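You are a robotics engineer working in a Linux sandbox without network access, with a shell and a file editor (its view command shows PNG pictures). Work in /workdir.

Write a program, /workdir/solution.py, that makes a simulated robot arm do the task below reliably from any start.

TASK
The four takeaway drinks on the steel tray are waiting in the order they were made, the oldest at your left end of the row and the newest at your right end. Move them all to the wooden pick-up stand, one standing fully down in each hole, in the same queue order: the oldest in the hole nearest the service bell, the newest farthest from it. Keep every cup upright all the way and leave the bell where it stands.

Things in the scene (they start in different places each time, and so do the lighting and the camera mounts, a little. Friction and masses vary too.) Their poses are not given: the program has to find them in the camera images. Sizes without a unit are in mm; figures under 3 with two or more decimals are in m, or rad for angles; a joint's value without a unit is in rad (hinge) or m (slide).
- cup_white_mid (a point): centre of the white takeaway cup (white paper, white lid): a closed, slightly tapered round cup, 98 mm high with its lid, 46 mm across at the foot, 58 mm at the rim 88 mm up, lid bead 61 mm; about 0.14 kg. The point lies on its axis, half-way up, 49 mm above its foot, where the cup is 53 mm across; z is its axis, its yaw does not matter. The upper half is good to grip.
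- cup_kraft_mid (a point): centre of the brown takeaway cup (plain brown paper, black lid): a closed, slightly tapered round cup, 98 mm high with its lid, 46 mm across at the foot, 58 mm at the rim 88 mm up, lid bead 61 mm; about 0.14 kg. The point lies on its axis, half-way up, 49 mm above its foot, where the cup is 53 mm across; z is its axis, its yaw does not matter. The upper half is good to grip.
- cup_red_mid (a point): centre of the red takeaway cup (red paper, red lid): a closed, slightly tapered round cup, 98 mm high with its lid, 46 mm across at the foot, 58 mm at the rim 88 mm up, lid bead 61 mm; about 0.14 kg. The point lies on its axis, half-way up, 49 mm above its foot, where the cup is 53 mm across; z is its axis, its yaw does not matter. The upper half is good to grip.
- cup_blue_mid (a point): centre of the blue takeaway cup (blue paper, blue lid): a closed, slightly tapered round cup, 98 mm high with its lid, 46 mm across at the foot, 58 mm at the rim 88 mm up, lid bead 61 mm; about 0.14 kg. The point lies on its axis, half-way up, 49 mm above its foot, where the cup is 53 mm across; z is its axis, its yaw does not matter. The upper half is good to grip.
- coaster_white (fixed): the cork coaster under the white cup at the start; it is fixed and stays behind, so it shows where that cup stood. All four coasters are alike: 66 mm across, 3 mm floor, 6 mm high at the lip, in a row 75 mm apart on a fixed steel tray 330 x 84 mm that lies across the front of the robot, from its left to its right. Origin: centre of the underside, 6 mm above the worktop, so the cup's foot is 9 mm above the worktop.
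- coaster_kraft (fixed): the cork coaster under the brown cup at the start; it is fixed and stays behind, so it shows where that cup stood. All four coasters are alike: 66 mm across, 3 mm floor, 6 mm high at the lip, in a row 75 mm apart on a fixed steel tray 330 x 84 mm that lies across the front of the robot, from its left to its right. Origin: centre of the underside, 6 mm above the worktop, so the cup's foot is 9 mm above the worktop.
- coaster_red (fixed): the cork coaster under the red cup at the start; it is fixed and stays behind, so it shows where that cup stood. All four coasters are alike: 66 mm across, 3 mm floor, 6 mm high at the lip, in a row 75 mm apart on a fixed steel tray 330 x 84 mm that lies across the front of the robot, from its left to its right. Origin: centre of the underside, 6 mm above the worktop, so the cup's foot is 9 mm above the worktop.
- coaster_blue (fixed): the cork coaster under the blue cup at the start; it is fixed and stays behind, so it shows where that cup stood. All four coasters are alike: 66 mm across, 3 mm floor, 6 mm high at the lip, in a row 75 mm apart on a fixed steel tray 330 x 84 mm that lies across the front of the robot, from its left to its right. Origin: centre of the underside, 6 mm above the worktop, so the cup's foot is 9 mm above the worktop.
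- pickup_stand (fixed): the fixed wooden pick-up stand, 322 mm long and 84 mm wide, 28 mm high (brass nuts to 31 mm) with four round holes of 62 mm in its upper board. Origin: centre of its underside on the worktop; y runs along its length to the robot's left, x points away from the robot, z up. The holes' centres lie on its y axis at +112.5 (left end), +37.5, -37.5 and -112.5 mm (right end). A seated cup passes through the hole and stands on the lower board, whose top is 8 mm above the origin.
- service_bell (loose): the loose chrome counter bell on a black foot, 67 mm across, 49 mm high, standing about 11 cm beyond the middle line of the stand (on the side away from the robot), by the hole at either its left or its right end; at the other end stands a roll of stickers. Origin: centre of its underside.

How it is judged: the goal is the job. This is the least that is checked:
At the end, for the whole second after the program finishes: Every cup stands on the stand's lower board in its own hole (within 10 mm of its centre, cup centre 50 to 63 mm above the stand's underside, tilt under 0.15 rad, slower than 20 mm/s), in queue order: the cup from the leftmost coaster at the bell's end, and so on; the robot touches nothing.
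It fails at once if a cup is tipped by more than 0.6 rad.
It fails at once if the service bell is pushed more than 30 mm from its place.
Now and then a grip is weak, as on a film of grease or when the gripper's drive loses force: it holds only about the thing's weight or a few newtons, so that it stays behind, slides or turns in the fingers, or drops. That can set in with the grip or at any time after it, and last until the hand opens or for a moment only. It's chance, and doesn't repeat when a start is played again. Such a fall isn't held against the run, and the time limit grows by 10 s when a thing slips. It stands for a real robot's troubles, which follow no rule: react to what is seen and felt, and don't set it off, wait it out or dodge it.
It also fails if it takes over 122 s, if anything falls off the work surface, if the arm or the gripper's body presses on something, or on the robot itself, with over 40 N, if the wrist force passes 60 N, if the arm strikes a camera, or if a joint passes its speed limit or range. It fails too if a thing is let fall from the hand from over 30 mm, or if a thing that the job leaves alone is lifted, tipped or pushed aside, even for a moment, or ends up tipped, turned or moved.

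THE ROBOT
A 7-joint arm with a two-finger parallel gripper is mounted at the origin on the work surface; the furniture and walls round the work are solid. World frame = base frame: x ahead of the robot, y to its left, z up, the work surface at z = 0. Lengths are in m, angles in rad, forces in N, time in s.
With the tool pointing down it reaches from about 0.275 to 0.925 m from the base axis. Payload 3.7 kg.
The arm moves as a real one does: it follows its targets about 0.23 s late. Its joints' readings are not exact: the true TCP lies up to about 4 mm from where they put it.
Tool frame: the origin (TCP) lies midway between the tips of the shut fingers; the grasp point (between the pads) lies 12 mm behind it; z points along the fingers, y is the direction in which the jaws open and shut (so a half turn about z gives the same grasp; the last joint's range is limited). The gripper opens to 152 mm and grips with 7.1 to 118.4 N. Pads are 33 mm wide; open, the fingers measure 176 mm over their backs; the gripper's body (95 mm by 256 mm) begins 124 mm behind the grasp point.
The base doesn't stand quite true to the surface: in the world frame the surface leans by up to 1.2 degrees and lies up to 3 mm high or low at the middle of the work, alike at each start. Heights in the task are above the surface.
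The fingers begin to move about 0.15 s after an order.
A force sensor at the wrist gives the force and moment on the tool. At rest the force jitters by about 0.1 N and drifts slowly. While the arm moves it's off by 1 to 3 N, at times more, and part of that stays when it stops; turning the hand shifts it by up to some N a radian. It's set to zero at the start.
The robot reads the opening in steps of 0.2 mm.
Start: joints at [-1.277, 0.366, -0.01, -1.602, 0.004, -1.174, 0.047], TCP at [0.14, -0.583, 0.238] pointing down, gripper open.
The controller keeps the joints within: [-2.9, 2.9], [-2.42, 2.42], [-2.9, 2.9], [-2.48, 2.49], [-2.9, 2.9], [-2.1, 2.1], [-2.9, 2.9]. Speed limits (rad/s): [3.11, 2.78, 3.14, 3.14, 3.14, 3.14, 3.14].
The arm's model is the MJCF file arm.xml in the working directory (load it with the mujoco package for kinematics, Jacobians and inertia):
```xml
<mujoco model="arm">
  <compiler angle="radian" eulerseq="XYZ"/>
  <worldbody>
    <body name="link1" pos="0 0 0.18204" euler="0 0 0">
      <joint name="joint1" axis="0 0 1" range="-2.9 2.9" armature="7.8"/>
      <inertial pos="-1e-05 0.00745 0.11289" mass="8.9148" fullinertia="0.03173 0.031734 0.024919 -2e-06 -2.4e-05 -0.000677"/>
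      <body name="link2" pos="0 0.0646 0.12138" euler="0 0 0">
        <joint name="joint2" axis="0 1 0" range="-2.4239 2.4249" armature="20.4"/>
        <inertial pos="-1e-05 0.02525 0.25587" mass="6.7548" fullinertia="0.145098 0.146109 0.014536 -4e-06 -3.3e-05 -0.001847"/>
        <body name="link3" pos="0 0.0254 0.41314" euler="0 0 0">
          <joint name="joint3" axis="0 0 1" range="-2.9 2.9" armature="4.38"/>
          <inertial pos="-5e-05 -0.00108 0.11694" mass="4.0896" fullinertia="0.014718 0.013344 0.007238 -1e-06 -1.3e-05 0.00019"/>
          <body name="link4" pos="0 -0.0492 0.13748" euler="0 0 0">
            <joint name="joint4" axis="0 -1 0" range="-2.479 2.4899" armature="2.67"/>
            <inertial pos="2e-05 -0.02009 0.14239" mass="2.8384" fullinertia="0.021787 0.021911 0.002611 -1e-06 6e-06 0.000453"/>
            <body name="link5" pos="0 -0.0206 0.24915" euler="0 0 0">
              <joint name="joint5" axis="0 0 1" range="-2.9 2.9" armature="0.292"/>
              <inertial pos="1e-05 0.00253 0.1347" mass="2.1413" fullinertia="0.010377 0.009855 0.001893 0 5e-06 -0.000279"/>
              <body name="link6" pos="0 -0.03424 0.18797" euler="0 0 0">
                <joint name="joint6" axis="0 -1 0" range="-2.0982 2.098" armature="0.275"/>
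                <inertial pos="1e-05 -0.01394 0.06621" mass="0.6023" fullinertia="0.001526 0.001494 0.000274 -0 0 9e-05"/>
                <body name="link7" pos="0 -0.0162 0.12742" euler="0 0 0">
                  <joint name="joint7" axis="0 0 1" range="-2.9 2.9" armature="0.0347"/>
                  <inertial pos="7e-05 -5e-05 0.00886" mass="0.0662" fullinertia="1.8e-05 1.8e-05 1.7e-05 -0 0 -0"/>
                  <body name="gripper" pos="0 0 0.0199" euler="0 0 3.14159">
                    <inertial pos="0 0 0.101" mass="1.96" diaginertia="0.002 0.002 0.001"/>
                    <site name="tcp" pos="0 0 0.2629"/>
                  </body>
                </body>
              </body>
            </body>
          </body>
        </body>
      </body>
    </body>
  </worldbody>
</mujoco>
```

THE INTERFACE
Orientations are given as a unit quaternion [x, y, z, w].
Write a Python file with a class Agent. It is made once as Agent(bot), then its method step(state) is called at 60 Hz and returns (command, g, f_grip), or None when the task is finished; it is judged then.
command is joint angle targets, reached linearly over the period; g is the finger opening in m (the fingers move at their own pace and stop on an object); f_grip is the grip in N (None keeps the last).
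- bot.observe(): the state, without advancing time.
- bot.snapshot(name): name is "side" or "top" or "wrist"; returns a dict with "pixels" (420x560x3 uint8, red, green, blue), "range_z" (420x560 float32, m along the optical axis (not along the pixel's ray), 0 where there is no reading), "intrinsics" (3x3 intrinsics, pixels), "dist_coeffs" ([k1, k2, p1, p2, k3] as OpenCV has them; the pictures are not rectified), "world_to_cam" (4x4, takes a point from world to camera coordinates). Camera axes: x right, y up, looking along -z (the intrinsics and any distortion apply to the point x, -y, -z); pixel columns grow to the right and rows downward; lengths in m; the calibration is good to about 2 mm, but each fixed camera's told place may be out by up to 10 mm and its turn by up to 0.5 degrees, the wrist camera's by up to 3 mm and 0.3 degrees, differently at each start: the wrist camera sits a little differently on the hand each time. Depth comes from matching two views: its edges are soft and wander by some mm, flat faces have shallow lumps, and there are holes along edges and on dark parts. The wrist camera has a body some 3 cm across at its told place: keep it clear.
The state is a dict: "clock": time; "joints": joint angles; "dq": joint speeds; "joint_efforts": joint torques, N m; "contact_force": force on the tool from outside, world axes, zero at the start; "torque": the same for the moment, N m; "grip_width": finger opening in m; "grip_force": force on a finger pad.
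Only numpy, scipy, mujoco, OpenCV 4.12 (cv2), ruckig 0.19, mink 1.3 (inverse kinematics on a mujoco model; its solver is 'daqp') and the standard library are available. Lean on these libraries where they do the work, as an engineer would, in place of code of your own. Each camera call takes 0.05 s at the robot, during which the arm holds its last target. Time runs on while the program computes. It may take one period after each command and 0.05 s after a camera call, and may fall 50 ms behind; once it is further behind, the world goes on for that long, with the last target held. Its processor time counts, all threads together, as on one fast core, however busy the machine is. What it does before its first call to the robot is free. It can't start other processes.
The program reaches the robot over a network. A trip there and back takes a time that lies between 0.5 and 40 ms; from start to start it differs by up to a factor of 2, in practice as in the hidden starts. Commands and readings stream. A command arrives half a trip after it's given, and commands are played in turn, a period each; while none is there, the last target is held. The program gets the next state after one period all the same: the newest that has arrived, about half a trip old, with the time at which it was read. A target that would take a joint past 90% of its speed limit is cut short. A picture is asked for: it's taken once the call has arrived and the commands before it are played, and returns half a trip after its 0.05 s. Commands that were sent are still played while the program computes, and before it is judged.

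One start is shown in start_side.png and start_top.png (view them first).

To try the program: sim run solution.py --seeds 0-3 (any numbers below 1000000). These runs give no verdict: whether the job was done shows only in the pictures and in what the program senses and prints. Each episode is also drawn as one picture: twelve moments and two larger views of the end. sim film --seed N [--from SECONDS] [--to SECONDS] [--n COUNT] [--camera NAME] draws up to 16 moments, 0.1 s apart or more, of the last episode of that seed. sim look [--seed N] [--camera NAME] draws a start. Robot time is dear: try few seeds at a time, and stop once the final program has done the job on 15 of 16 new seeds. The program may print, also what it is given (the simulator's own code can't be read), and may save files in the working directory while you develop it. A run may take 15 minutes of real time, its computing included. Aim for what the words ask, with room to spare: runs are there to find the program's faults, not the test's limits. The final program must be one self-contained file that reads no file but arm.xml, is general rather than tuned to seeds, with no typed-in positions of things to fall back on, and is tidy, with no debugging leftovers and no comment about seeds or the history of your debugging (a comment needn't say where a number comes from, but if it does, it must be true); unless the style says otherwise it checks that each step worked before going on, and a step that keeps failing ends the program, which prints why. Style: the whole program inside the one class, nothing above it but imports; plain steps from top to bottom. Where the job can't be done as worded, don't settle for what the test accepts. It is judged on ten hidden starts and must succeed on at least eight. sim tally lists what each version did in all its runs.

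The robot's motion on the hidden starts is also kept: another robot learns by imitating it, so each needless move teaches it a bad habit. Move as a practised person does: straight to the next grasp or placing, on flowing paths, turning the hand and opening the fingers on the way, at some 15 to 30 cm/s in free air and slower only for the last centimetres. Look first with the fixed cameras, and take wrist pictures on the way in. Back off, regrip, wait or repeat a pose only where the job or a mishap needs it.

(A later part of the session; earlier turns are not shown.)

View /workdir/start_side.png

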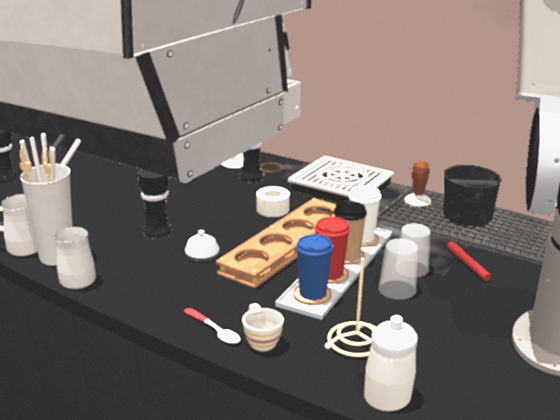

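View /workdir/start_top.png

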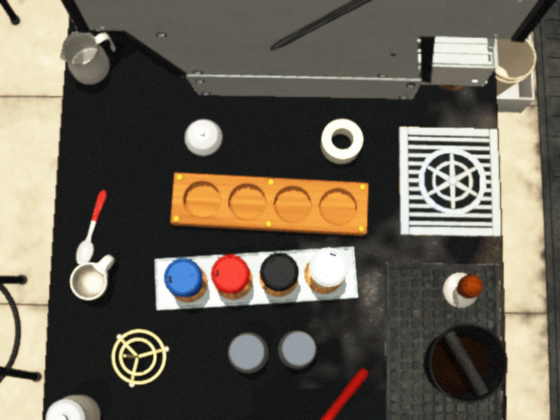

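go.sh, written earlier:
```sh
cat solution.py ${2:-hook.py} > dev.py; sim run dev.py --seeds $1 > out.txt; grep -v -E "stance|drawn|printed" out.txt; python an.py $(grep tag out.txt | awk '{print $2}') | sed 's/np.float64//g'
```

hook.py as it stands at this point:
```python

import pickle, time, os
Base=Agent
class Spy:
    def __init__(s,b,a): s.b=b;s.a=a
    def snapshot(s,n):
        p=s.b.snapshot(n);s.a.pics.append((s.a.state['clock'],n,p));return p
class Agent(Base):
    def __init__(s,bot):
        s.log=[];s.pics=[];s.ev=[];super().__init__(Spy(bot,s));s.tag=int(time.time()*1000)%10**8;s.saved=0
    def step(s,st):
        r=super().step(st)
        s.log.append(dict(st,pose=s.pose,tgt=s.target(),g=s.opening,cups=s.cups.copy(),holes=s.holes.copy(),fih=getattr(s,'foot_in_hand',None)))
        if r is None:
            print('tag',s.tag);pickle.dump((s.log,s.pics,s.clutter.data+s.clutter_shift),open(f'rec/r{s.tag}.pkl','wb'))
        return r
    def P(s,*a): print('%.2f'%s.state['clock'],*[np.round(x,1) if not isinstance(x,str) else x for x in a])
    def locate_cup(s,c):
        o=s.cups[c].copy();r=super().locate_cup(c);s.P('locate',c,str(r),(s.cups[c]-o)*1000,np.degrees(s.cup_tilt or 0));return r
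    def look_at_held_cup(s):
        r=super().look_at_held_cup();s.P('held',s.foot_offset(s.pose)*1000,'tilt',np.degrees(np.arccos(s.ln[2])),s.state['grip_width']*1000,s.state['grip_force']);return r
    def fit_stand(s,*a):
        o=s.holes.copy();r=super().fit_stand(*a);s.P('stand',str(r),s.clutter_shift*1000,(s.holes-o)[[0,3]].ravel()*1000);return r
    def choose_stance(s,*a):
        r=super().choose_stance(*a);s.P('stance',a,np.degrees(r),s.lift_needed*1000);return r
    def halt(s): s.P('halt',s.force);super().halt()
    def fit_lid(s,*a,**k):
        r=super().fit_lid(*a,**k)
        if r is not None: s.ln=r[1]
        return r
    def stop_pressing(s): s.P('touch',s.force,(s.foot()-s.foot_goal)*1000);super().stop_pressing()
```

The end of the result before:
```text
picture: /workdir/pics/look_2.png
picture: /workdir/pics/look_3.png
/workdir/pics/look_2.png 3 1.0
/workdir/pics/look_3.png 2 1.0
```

```bash
cd /workdir; for s in 207 208 209 210 211; do echo $s $(sim look --seed $s --camera top); done > l.txt; python - <<'E'
import cv2,re,pickle,glob,numpy as np
F=sorted(glob.glob('data/q*'));I=[cv2.resize(pickle.load(open(f,'rb'))['top']['pixels'][...,::-1],(140,105),interpolation=3).astype(float) for f in F]
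for l in open('l.txt'):
    im=cv2.resize(cv2.imread(l.split()[-1]),(140,105),interpolation=3).astype(float);c=[np.corrcoef(im.ravel(),i.ravel())[0,1] for i in I];print(l.split()[0],np.argmax(c),round(max(c),2))
E
bash go.sh 200
```

```text
207 8 1.0
208 10 1.0
209 9 1.0
210 11 1.0
211 12 1.0
seed 200: stopped at 5.36 s: the program stopped with an error, or used up its computing time (5.36 s)
  peaks (forces smoothed over 0.04 s; joint_speed as a share of its limit): {'wrist_N': 7.9, 'joint_speed': 0.53}
    Traceback (most recent call last):
      File "/workdir/dev.py", line 652, in step
        r=super().step(st)
      File "/workdir/dev.py", line 89, in step
        next(self.steps)
        ~~~~^^^^^^^^^^^^
      File "/workdir/dev.py", line 110, in do_job
        yield from self.transfer(cup, hole)
      File "/workdir/dev.py", line 140, in transfer
        trouble = yield from self.pick(cup, pick_heading, lean)
                  ^^^^^^^^^^^^^^^^^^^^^^^^^^^^^^^^^^^^^^^^^^^^^
      File "/workdir/dev.py", line 187, in pick
        self.halt(self.target())
        ~~~~~~~~~^^^^^^^^^^^^^^^
    TypeError: Agent.halt() takes 1 positional argument but 2 were given
    2.27 stand True [ 6.2  5.8 -6. ] [ 3.4  0.8  0.3  0.4  0.6 -1.5]
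    3.69 locate 0 True [1.4 1.7 2.1] 0.4
    5.31 held [ -0.5  -1.2 -49.2] tilt 8.7 54.1 15.0
1 run
```

```bash
cd /workdir; sed -i "s/def halt(s): s.P('halt',s.force);super().halt()/def halt(s,p): s.P('halt',s.force);super().halt(p)/" hook.py; bash go.sh 200,208,102
```

```text
seed 200: ran (27.3 s)
  peaks (forces smoothed over 0.04 s; joint_speed as a share of its limit): {'wrist_N': 10.32, 'joint_speed': 0.53}
    2.27 stand True [ 6.2  5.8 -6. ] [ 3.4  0.8  0.3  0.4  0.6 -1.5]
    3.69 locate 0 True [1.4 1.7 2.1] 0.4
    5.33 held [ -1.1  -8.1 -49.3] tilt 0.7 55.0 14.9
    8.21 locate 0 True [-0.5  1.3  0.5] 0.5
    9.32 locate 1 True [ 1.8 -0.7  0.7] 0.5
    10.97 held [ -2.   -6.2 -49.6] tilt 1.1 55.3 14.9
    13.87 locate 1 True [-0.3  1.5  0.4] 0.6
    15.00 locate 2 True [1.3 2.1 1.2] 0.2
    16.63 held [ -1.6  -5.4 -49.5] tilt 1.2 55.3 15.0
    19.57 locate 2 True [-0.4  0.2  0.2] 0.6
    20.71 locate 3 True [-0.1  0.3  0.5] 0.3
    22.36 held [ -3.6  -5.2 -49.6] tilt 1.3 55.0 14.9
    25.31 locate 3 True [-0.4 -0.4  0.1] 0.5
    Done: all four cups stand in their holes in queue order.
    tag 16420615
seed 208: ran (28.67 s)
  peaks (forces smoothed over 0.04 s; joint_speed as a share of its limit): {'wrist_N': 8.66, 'joint_speed': 0.54}
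    2.36 stand True [ 2.8 -3.2  7.3] [ 3.4 -1.6  1.3 -1.4 -1.9 -0.4]
    2.81 locate 3 True [-0.3  1.8 -0.1] 0.5
    4.41 held [ -2.2  -6.2 -49.6] tilt 2.2 56.0 14.2
    7.96 locate 3 True [ 0.6 -1.1 -0.3] 0.5
    9.21 locate 2 True [0.7 1.2 2.6] 0.7
    10.86 held [ -3.   -6.2 -49.8] tilt 2.4 55.6 14.6
    13.75 locate 2 True [ 0.8  0.1 -0.3] 0.4
    14.80 locate 1 True [0.9 0.9 1.8] 0.5
    16.45 held [ -2.   -6.4 -49.8] tilt 2.2 56.1 14.2
    19.77 locate 1 True [ 0.6 -1.1 -0.4] 0.5
    21.15 locate 0 True [1.6 3.1 2.8] 0.7
    22.92 held [ -4.2  -6.8 -49.7] tilt 2.2 56.0 14.6
    26.69 locate 0 True [ 0.7 -1.  -0.4] 0.4
    Done: all four cups stand in their holes in queue order.
    tag 16420829
seed 102: ran (29.04 s)
  peaks (forces smoothed over 0.04 s; joint_speed as a share of its limit): {'wrist_N': 10.08, 'joint_speed': 0.54}
    2.33 stand True [-7.3 -6.4 -4.4] [ 2.6 -2.  -2.9  2.8 -2.  -2.2]
    2.73 locate 3 True [-0.1  0.9  0. ] 0.9
    4.38 held [ -2.7  -5.3 -49.7] tilt 1.7 55.0 15.1
    8.29 locate 3 True [-0.2 -0.5  0.6] 0.4
    9.86 locate 2 True [-0.6  0.4 -0.4] 0.6
    11.50 held [ -2.2  -5.6 -49.8] tilt 1.6 54.7 15.0
    14.93 locate 2 True [-1.1  0.6  0.2] 0.4
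    16.07 locate 1 True [ 2.6  0.8 -1.8] 0.5
    17.78 held [ -3.1  -5.5 -49.9] tilt 1.5 55.0 15.0
    20.67 locate 1 True [-0.2  0.8 -0.2] 0.4
    21.82 locate 0 True [ 1.4  1.8 -1.4] 0.4
    23.59 held [ -3.7  -6.7 -49.7] tilt 1.6 54.9 15.1
    27.04 locate 0 True [-0.  -0.6 -0.6] 0.3
    Done: all four cups stand in their holes in queue order.
    tag 16421053
3 run
16420615 min clear fingers/cups, cup/cups, hand/clutter [((5.9), (25.4)), ((12.8), (13.25)), ((7.9), (23.99))]
16420829 min clear fingers/cups, cup/cups, hand/clutter [((3.7), (25.18)), ((2.1), (3.58)), ((11.9), (24.99))]
16421053 min clear fingers/cups, cup/cups, hand/clutter [((7.0), (14.92)), ((7.1), (3.56)), ((12.1), (13.35))]
```

```bash
cd /workdir; sim run solution.py --seeds 300-307 > f1.txt; grep -v -E "drawn|printed" f1.txt
```

```bash
cd /workdir; sim run solution.py --seeds 308-315 > f2.txt; grep -v -E "drawn|printed" f2.txt; python - <<'E'
import cv2,re,numpy as np
for k,f in enumerate(('f1.txt','f2.txt')):
    T=[]
    for s,p in re.findall(r'seed (\d+) drawn, picture: (\S+)',open(f).read()):
        im=cv2.imread(p);st=cv2.resize(im[70:190,70:240],(476,336),interpolation=cv2.INTER_CUBIC);en=cv2.resize(im[675:1125,:600],(448,336))
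        T.append(cv2.putText(np.hstack([st,en]),s,(5,25),0,.9,(0,255,0),2))
    cv2.imwrite(f'm{k}.png',np.vstack([np.hstack(T[i:i+2]) for i in range(0,len(T)-1,2)]))
E
```

View /workdir/m0.png

View /workdir/m1.png

```text
seed 300: ran (28.42 s)
  peaks (forces smoothed over 0.04 s; joint_speed as a share of its limit): {'wrist_N': 7.49, 'joint_speed': 0.53}
    Done: all four cups stand in their holes in queue order.
seed 301: ran (28.35 s)
  peaks (forces smoothed over 0.04 s; joint_speed as a share of its limit): {'wrist_N': 9.93, 'joint_speed': 0.53}
    Done: all four cups stand in their holes in queue order.
seed 302: ran (28.43 s)
  peaks (forces smoothed over 0.04 s; joint_speed as a share of its limit): {'wrist_N': 10.77, 'joint_speed': 0.53}
    Done: all four cups stand in their holes in queue order.
seed 303: ran (28.47 s)
  peaks (forces smoothed over 0.04 s; joint_speed as a share of its limit): {'wrist_N': 8.48, 'joint_speed': 0.55}
    Done: all four cups stand in their holes in queue order.
seed 304: ran (28.65 s)
  peaks (forces smoothed over 0.04 s; joint_speed as a share of its limit): {'wrist_N': 8.21, 'joint_speed': 0.54}
    Done: all four cups stand in their holes in queue order.
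seed 305: ran (28.81 s)
  peaks (forces smoothed over 0.04 s; joint_speed as a share of its limit): {'wrist_N': 8.05, 'joint_speed': 0.54}
    Done: all four cups stand in their holes in queue order.
seed 306: ran (27.47 s)
  peaks (forces smoothed over 0.04 s; joint_speed as a share of its limit): {'wrist_N': 7.75, 'joint_speed': 0.52}
    Done: all four cups stand in their holes in queue order.
seed 307: ran (28.37 s)
  peaks (forces smoothed over 0.04 s; joint_speed as a share of its limit): {'wrist_N': 7.5, 'joint_speed': 0.54}
    Done: all four cups stand in their holes in queue order.
8 run
```

```text
seed 308: ran (26.75 s)
  peaks (forces smoothed over 0.04 s; joint_speed as a share of its limit): {'wrist_N': 7.59, 'joint_speed': 0.53}
    Done: all four cups stand in their holes in queue order.
seed 309: ran (28.87 s)
  peaks (forces smoothed over 0.04 s; joint_speed as a share of its limit): {'wrist_N': 23.28, 'joint_speed': 0.54}
    Done: all four cups stand in their holes in queue order.
seed 310: ran (27.62 s)
  peaks (forces smoothed over 0.04 s; joint_speed as a share of its limit): {'wrist_N': 8.98, 'joint_speed': 0.52}
    Done: all four cups stand in their holes in queue order.
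seed 311: ran (28.62 s)
  peaks (forces smoothed over 0.04 s; joint_speed as a share of its limit): {'wrist_N': 10.74, 'joint_speed': 0.53}
    Done: all four cups stand in their holes in queue order.
seed 312: ran (27.01 s)
  peaks (forces smoothed over 0.04 s; joint_speed as a share of its limit): {'wrist_N': 6.3, 'joint_speed': 0.54}
    Done: all four cups stand in their holes in queue order.
seed 313: ran (28.6 s)
  peaks (forces smoothed over 0.04 s; joint_speed as a share of its limit): {'wrist_N': 9.08, 'joint_speed': 0.54}
    Done: all four cups stand in their holes in queue order.
seed 314: ran (27.35 s)
  peaks (forces smoothed over 0.04 s; joint_speed as a share of its limit): {'wrist_N': 7.3, 'joint_speed': 0.53}
    Done: all four cups stand in their holes in queue order.
seed 315: ran (27.05 s)
  peaks (forces smoothed over 0.04 s; joint_speed as a share of its limit): {'wrist_N': 9.66, 'joint_speed': 0.53}
    Done: all four cups stand in their holes in queue order.
8 run
```

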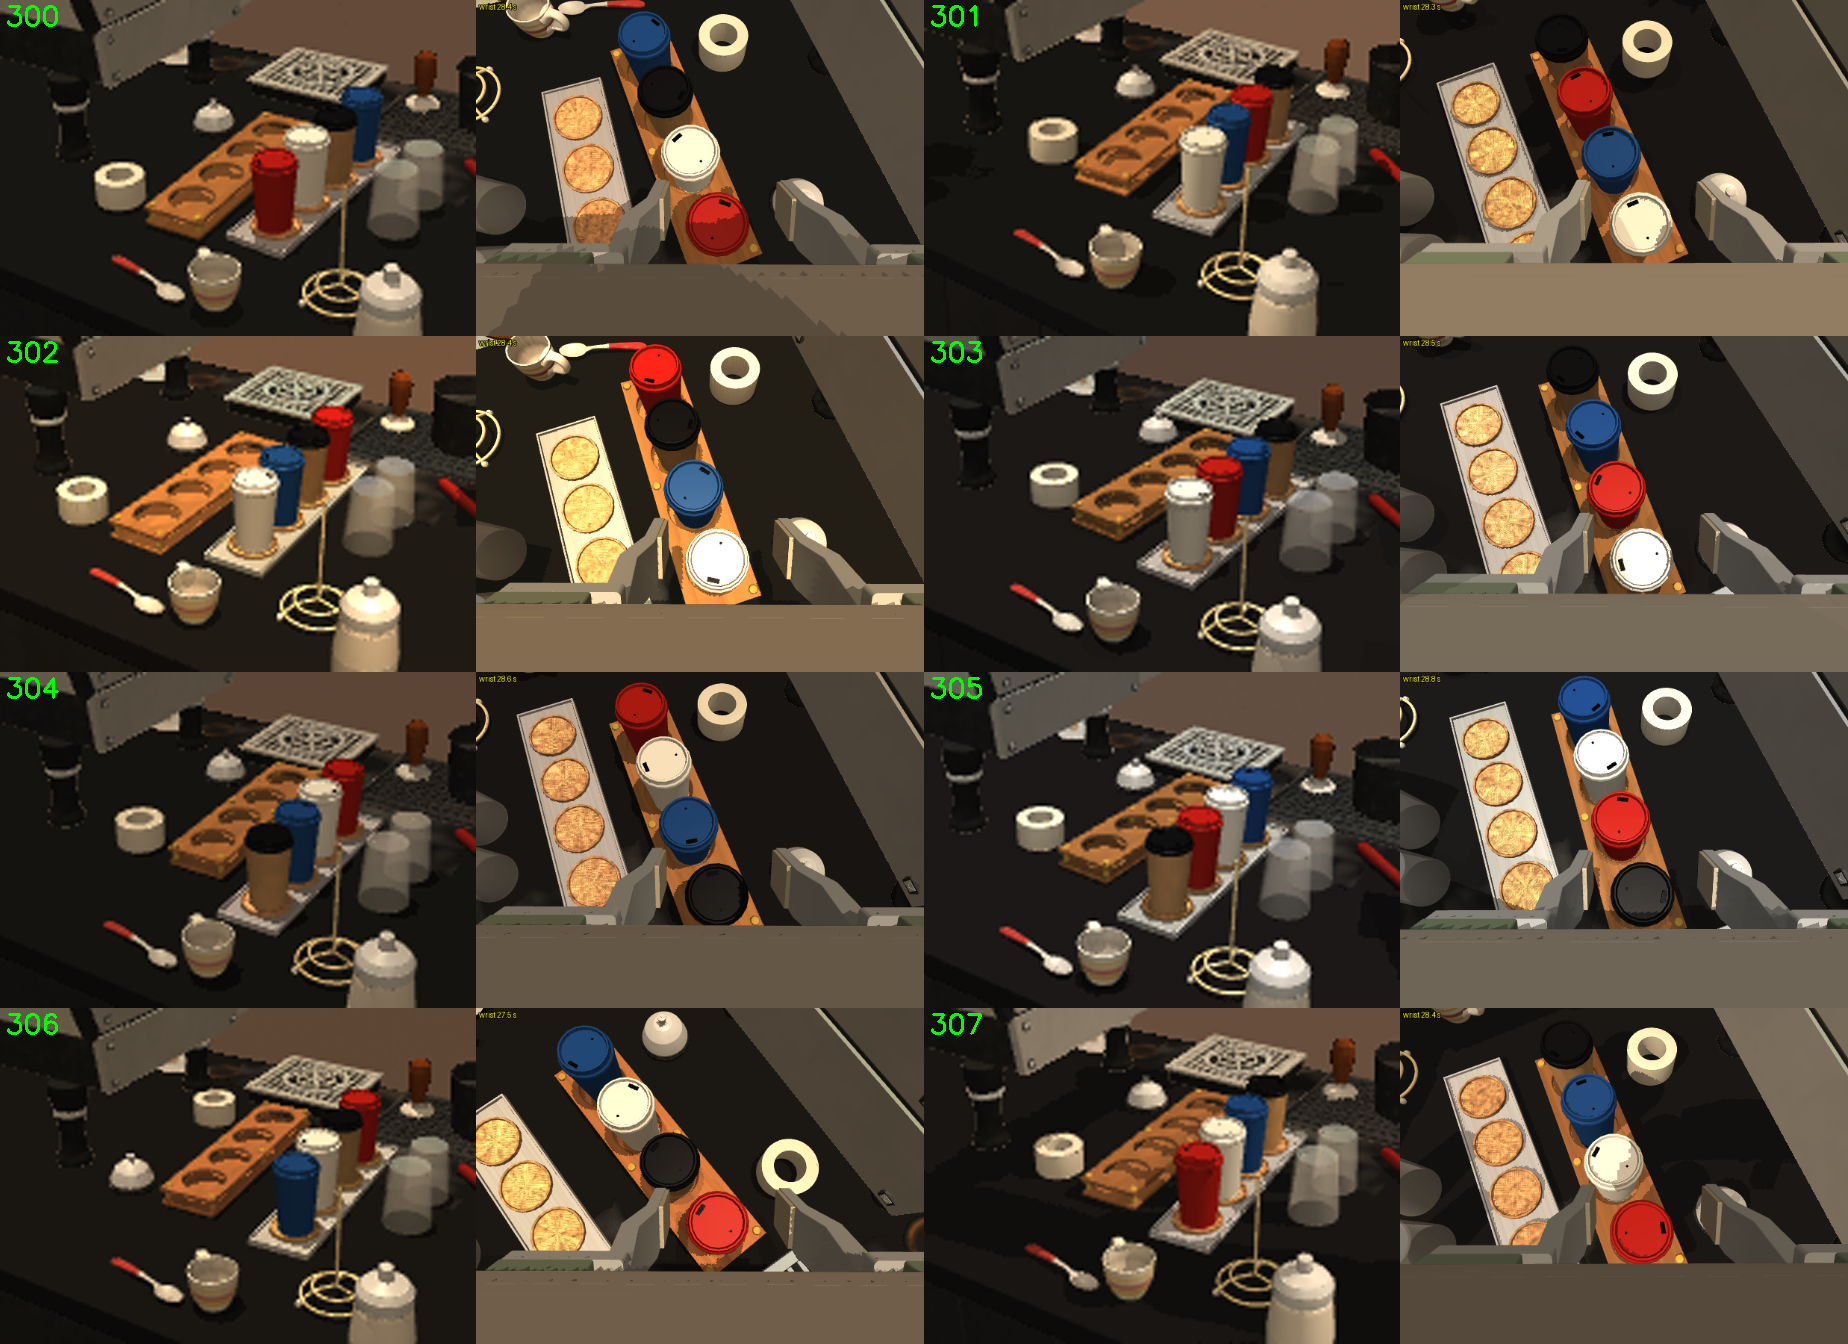

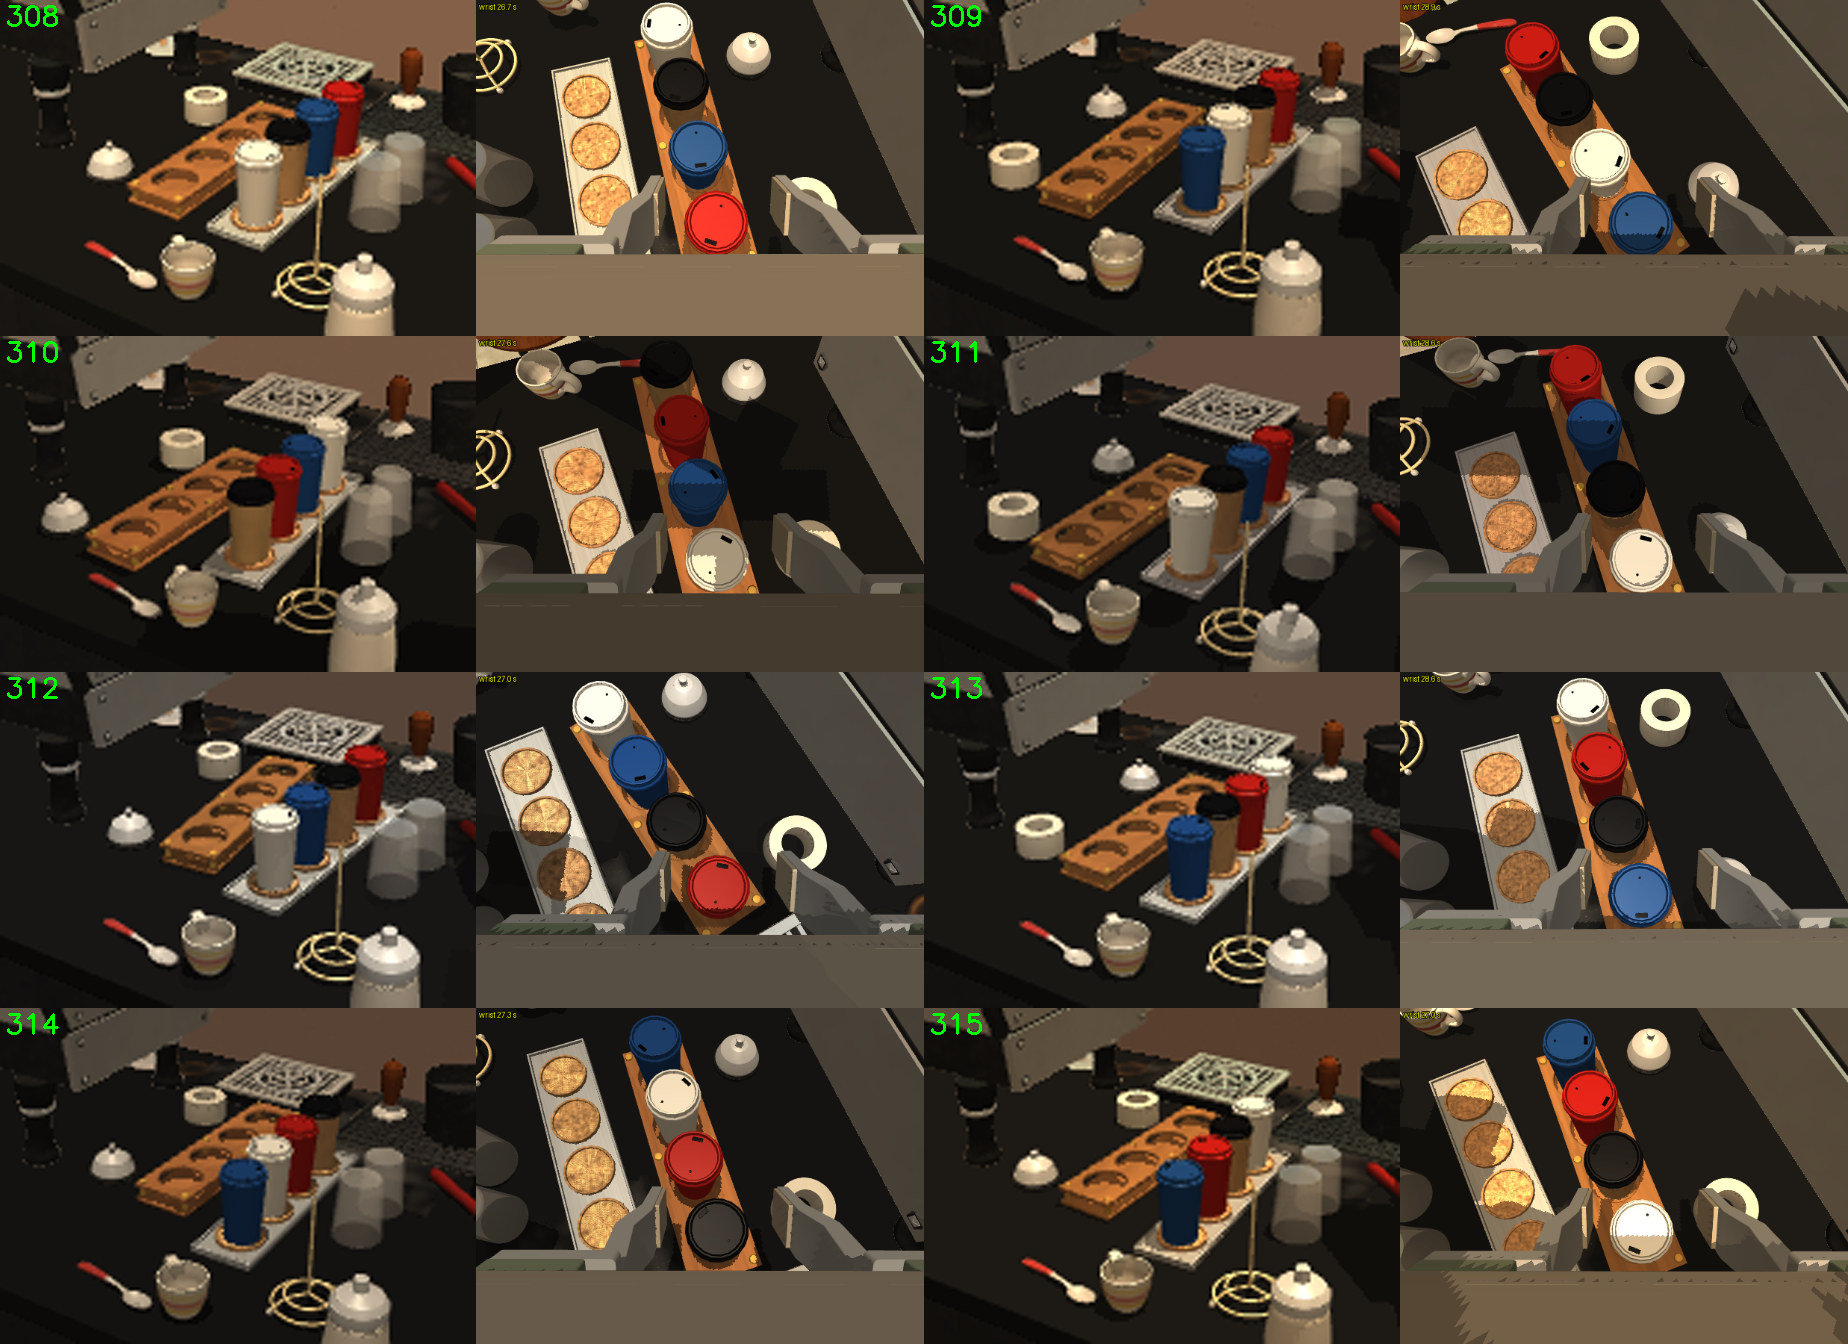

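```bash
cd /workdir; sim tally; sed -n '1,60p;285,345p' solution.py; grep -n -i -E "seed|debug|pickle|open\(" solution.py; mkdir -p /tmp/dev; mv data rec *.txt a.png b.png c.png m?.png go.sh __pycache__ $(ls *.py | grep -v '^solution.py$') /tmp/dev/; ls
```

```text
versions 1-1: 6 runs
version 2, skel.py: 2 runs, on seeds 0-1; peak wrist force 2 N, highest fall 0 mm, largest shift of a thing to be left alone 0 mm
version 3, dev.py: 2 runs, on seeds 0-1; peak wrist force 11 N, highest fall 0 mm, largest shift of a thing to be left alone 0 mm
version 4, dev.py: 6 runs, on seeds 2-7; peak wrist force 42 N, highest fall 0 mm, largest shift of a thing to be left alone 0 mm
version 5, dev.py: 3 runs, on seeds 2-4; peak wrist force 10 N, highest fall 0 mm, largest shift of a thing to be left alone 0 mm
version 6, dev.py: 6 runs, on seeds 8-13; peak wrist force 10 N, highest fall 0 mm, largest shift of a thing to be left alone 0 mm
version 7, dev.py: 2 runs, on seeds 13-14; peak wrist force 31 N, highest fall 60 mm, largest shift of a thing to be left alone 0 mm
version 8, dev.py: 1 runs, on seeds 15; peak wrist force 29 N, highest fall 10 mm, largest shift of a thing to be left alone 0 mm
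version 9, solution.py: 8 runs, on seeds 100-107; peak wrist force 19 N, highest fall 0 mm, largest shift of a thing to be left alone 0 mm
version 10, probe.py: 24 runs, on seeds 100,200-222; peak wrist force 0 N, highest fall 0 mm, largest shift of a thing to be left alone 0 mm
version 11, dev.py: 1 runs, on seeds 200; peak wrist force 8 N, highest fall 0 mm, largest shift of a thing to be left alone 0 mm
version 12, dev.py: 3 runs, on seeds 102,200,208; peak wrist force 10 N, highest fall 0 mm, largest shift of a thing to be left alone 0 mm
version 13, solution.py as it stands: 16 runs, on seeds 300-315; peak wrist force 23 N, highest fall 0 mm, largest shift of a thing to be left alone 0 mm
import itertools

import cv2
import mink
import mujoco
import numpy as np
import ruckig
from scipy.optimize import least_squares
from scipy.spatial import cKDTree
from scipy.spatial.transform import Rotation


class Agent:
    """Moves four cups from the tray to the pick-up stand, the oldest nearest the bell.

    The gripper's body is too wide to stand upright between the stand and the furniture
    behind it, so the hand leans about its jaw axis (the pads stay vertical) and turns
    its body away. It leans to the right, so the holes are filled from the left.

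    A hand pose is [x, y, z, heading, lean] of the grasp point; a cup's place is the
    centre of its foot. The steps are generators that yield once per control period.
    """

    DT = 1 / 60
    TRIES = 4
    UP = np.array([0.0, 0.0, 1.0])

    # Cup and stand (m)
    CUP_HEIGHT = 0.098
    FOOT_RADIUS = 0.023
    LID_FACE = 0.095            # flat middle of the lid above the foot
    LID_SKIRT = 0.0286          # the lid's radius 4 mm below its flat middle
    PITCH = 0.075
    HOLE_Y = np.array([0.1125, 0.0375, -0.0375, -0.1125])
    HOLE_RADIUS = 0.031
    HOLE_DEPTH = 0.020
    STAND_HALF = np.array([0.042, 0.161])
    STAND_HEIGHT = 0.028

    # Hand (m, N)
    GRASP_BACK = 0.012          # grasp point behind the TCP
    GRASP_HEIGHT = 0.048        # above the foot: the pads end just under the lid's bead
    PAD_HALF_WIDTH = 0.0165
    PAD_BACK = 0.033            # the pads' back edge behind the grasp point
    HOVER = 0.095               # rise from a grasp that takes the fingers well over the lids
    OPEN = 0.086
    GRIP = 15.0
    TOUCH = 8.0                 # rise in upward force that means contact
    ROOM = 0.015                # clearance that counts as ample

    # Motion (m, s)
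    FAST = 0.25
    NEAR = 0.16
    SLOW = 0.05
    ACCEL = 0.8
    JERK = 5.0
    TURN_RADIUS = 0.17          # weighs a turn against a shift

    class Failure(Exception):
        """A step that cannot be completed."""

    # ------------------------------------------------------------------ planning

    def grasp_pose(self, foot, heading, lean):
        """The cup's axis crosses the pads' back edge; on their steep side edge it would pivot."""
        top_corner = self.PAD_HALF_WIDTH * np.cos(lean) - self.PAD_BACK * np.sin(lean)
        ahead = 0.005 - top_corner
        shift = [ahead * np.cos(heading), ahead * np.sin(heading), self.GRASP_HEIGHT]
        return np.r_[foot + shift, heading, lean]

    def choose_stance(self, cup, hole):
        """Lean, and headings at the cup and at the hole: ample room with little turning."""
        start, end = self.cups[cup], self.holes[hole]
        others = np.delete(self.cups, cup, axis=0)
        headings = np.radians(np.arange(50, 91, 5))
        turns = np.abs(headings[:, None] - headings)
        best = None
        for lean in np.radians([30, 25, 20]):
            at_cup = self.clearance(start, headings, lean, others)[:, None]
            at_hole = self.clearance(end, headings, lean, others)
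            room = np.minimum(at_cup, at_hole)
            score = room + 0.5 * (at_cup + at_hole) - 0.002 * turns + 0.04 * lean
            i, j = np.unravel_index(score.argmax(), score.shape)
            if best is None or score[i, j] > best[0]:
                best = score[i, j], room[i, j], (lean, headings[i], headings[j])
        if best[1] < 0.0:
            raise self.Failure(f"the hand has no room to move cup {cup + 1} from the left")

        # The fingers always go over the other cups; the cup does so only if one is in its way.
        way = np.linspace(start[:2], end[:2], 30)
        in_the_way = cKDTree(others[:, :2]).query(way)[0].min() < 0.068
        self.lift_needed = self.CUP_HEIGHT + 0.03 if in_the_way else 0.08
        return best[2]

    def clearance(self, foot, headings, lean, cups):
        """For each heading, the open hand's least distance from things on its way down."""
        back = self.OPEN / 2 + 0.012
        finger = [(0.012, back), (-0.01, back), (-0.03, back), (-0.045, back),
                  (-0.057, back + 0.003), (-0.07, back + 0.006), (-0.09, back + 0.004)]
        edges = (-self.PAD_HALF_WIDTH, self.PAD_HALF_WIDTH)
        hand = [(x, side * (y - inset), z) for z, y in finger
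                for x, side, inset in itertools.product(edges, (-1, 1), (0, 0.012))]
        hand += itertools.product((-0.0475, 0.0475), (-0.128, 0.128), (-0.124, -0.17, -0.22))
        hand += [(0.125 * np.cos(a), 0.125 * np.sin(a), z)      # wrist housing, however it is turned
                 for a in np.radians(np.arange(0, 360, 30)) for z in (-0.36, -0.41)]
        frames = [self.tool_frame(self.grasp_pose(foot, heading, lean)) for heading in headings]
        at_grasp = np.array([hand @ frame[:3, :3].T + frame[:3, 3] for frame in frames])
        points = np.hstack([at_grasp + rise * self.UP for rise in (0.0, 0.025, 0.05, 0.13)])

        room = self.clutter.query(points - self.clutter_shift, distance_upper_bound=0.03)[0] - 0.007
        for other in cups:
            x, y, z = np.moveaxis(points - other, -1, 0)
            radius = np.interp(z, [0.0, 0.084, 0.086], [self.FOOT_RADIUS, 0.029, 0.0305])
            room = np.minimum(room, np.maximum(np.hypot(x, y) - radius, z - self.CUP_HEIGHT))
        return np.minimum(room.min(axis=1), self.ROOM)

    # ------------------------------------------------------------------ seeing

    def survey(self):
        """Find cups, stand, bell and clutter from above. True if the bell is on the left."""
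        for _ in range(self.TRIES):
arm.xml
pics
solution.py
start_side.png
start_top.png
mv: cannot stat '__pycache__': No such file or directory
```

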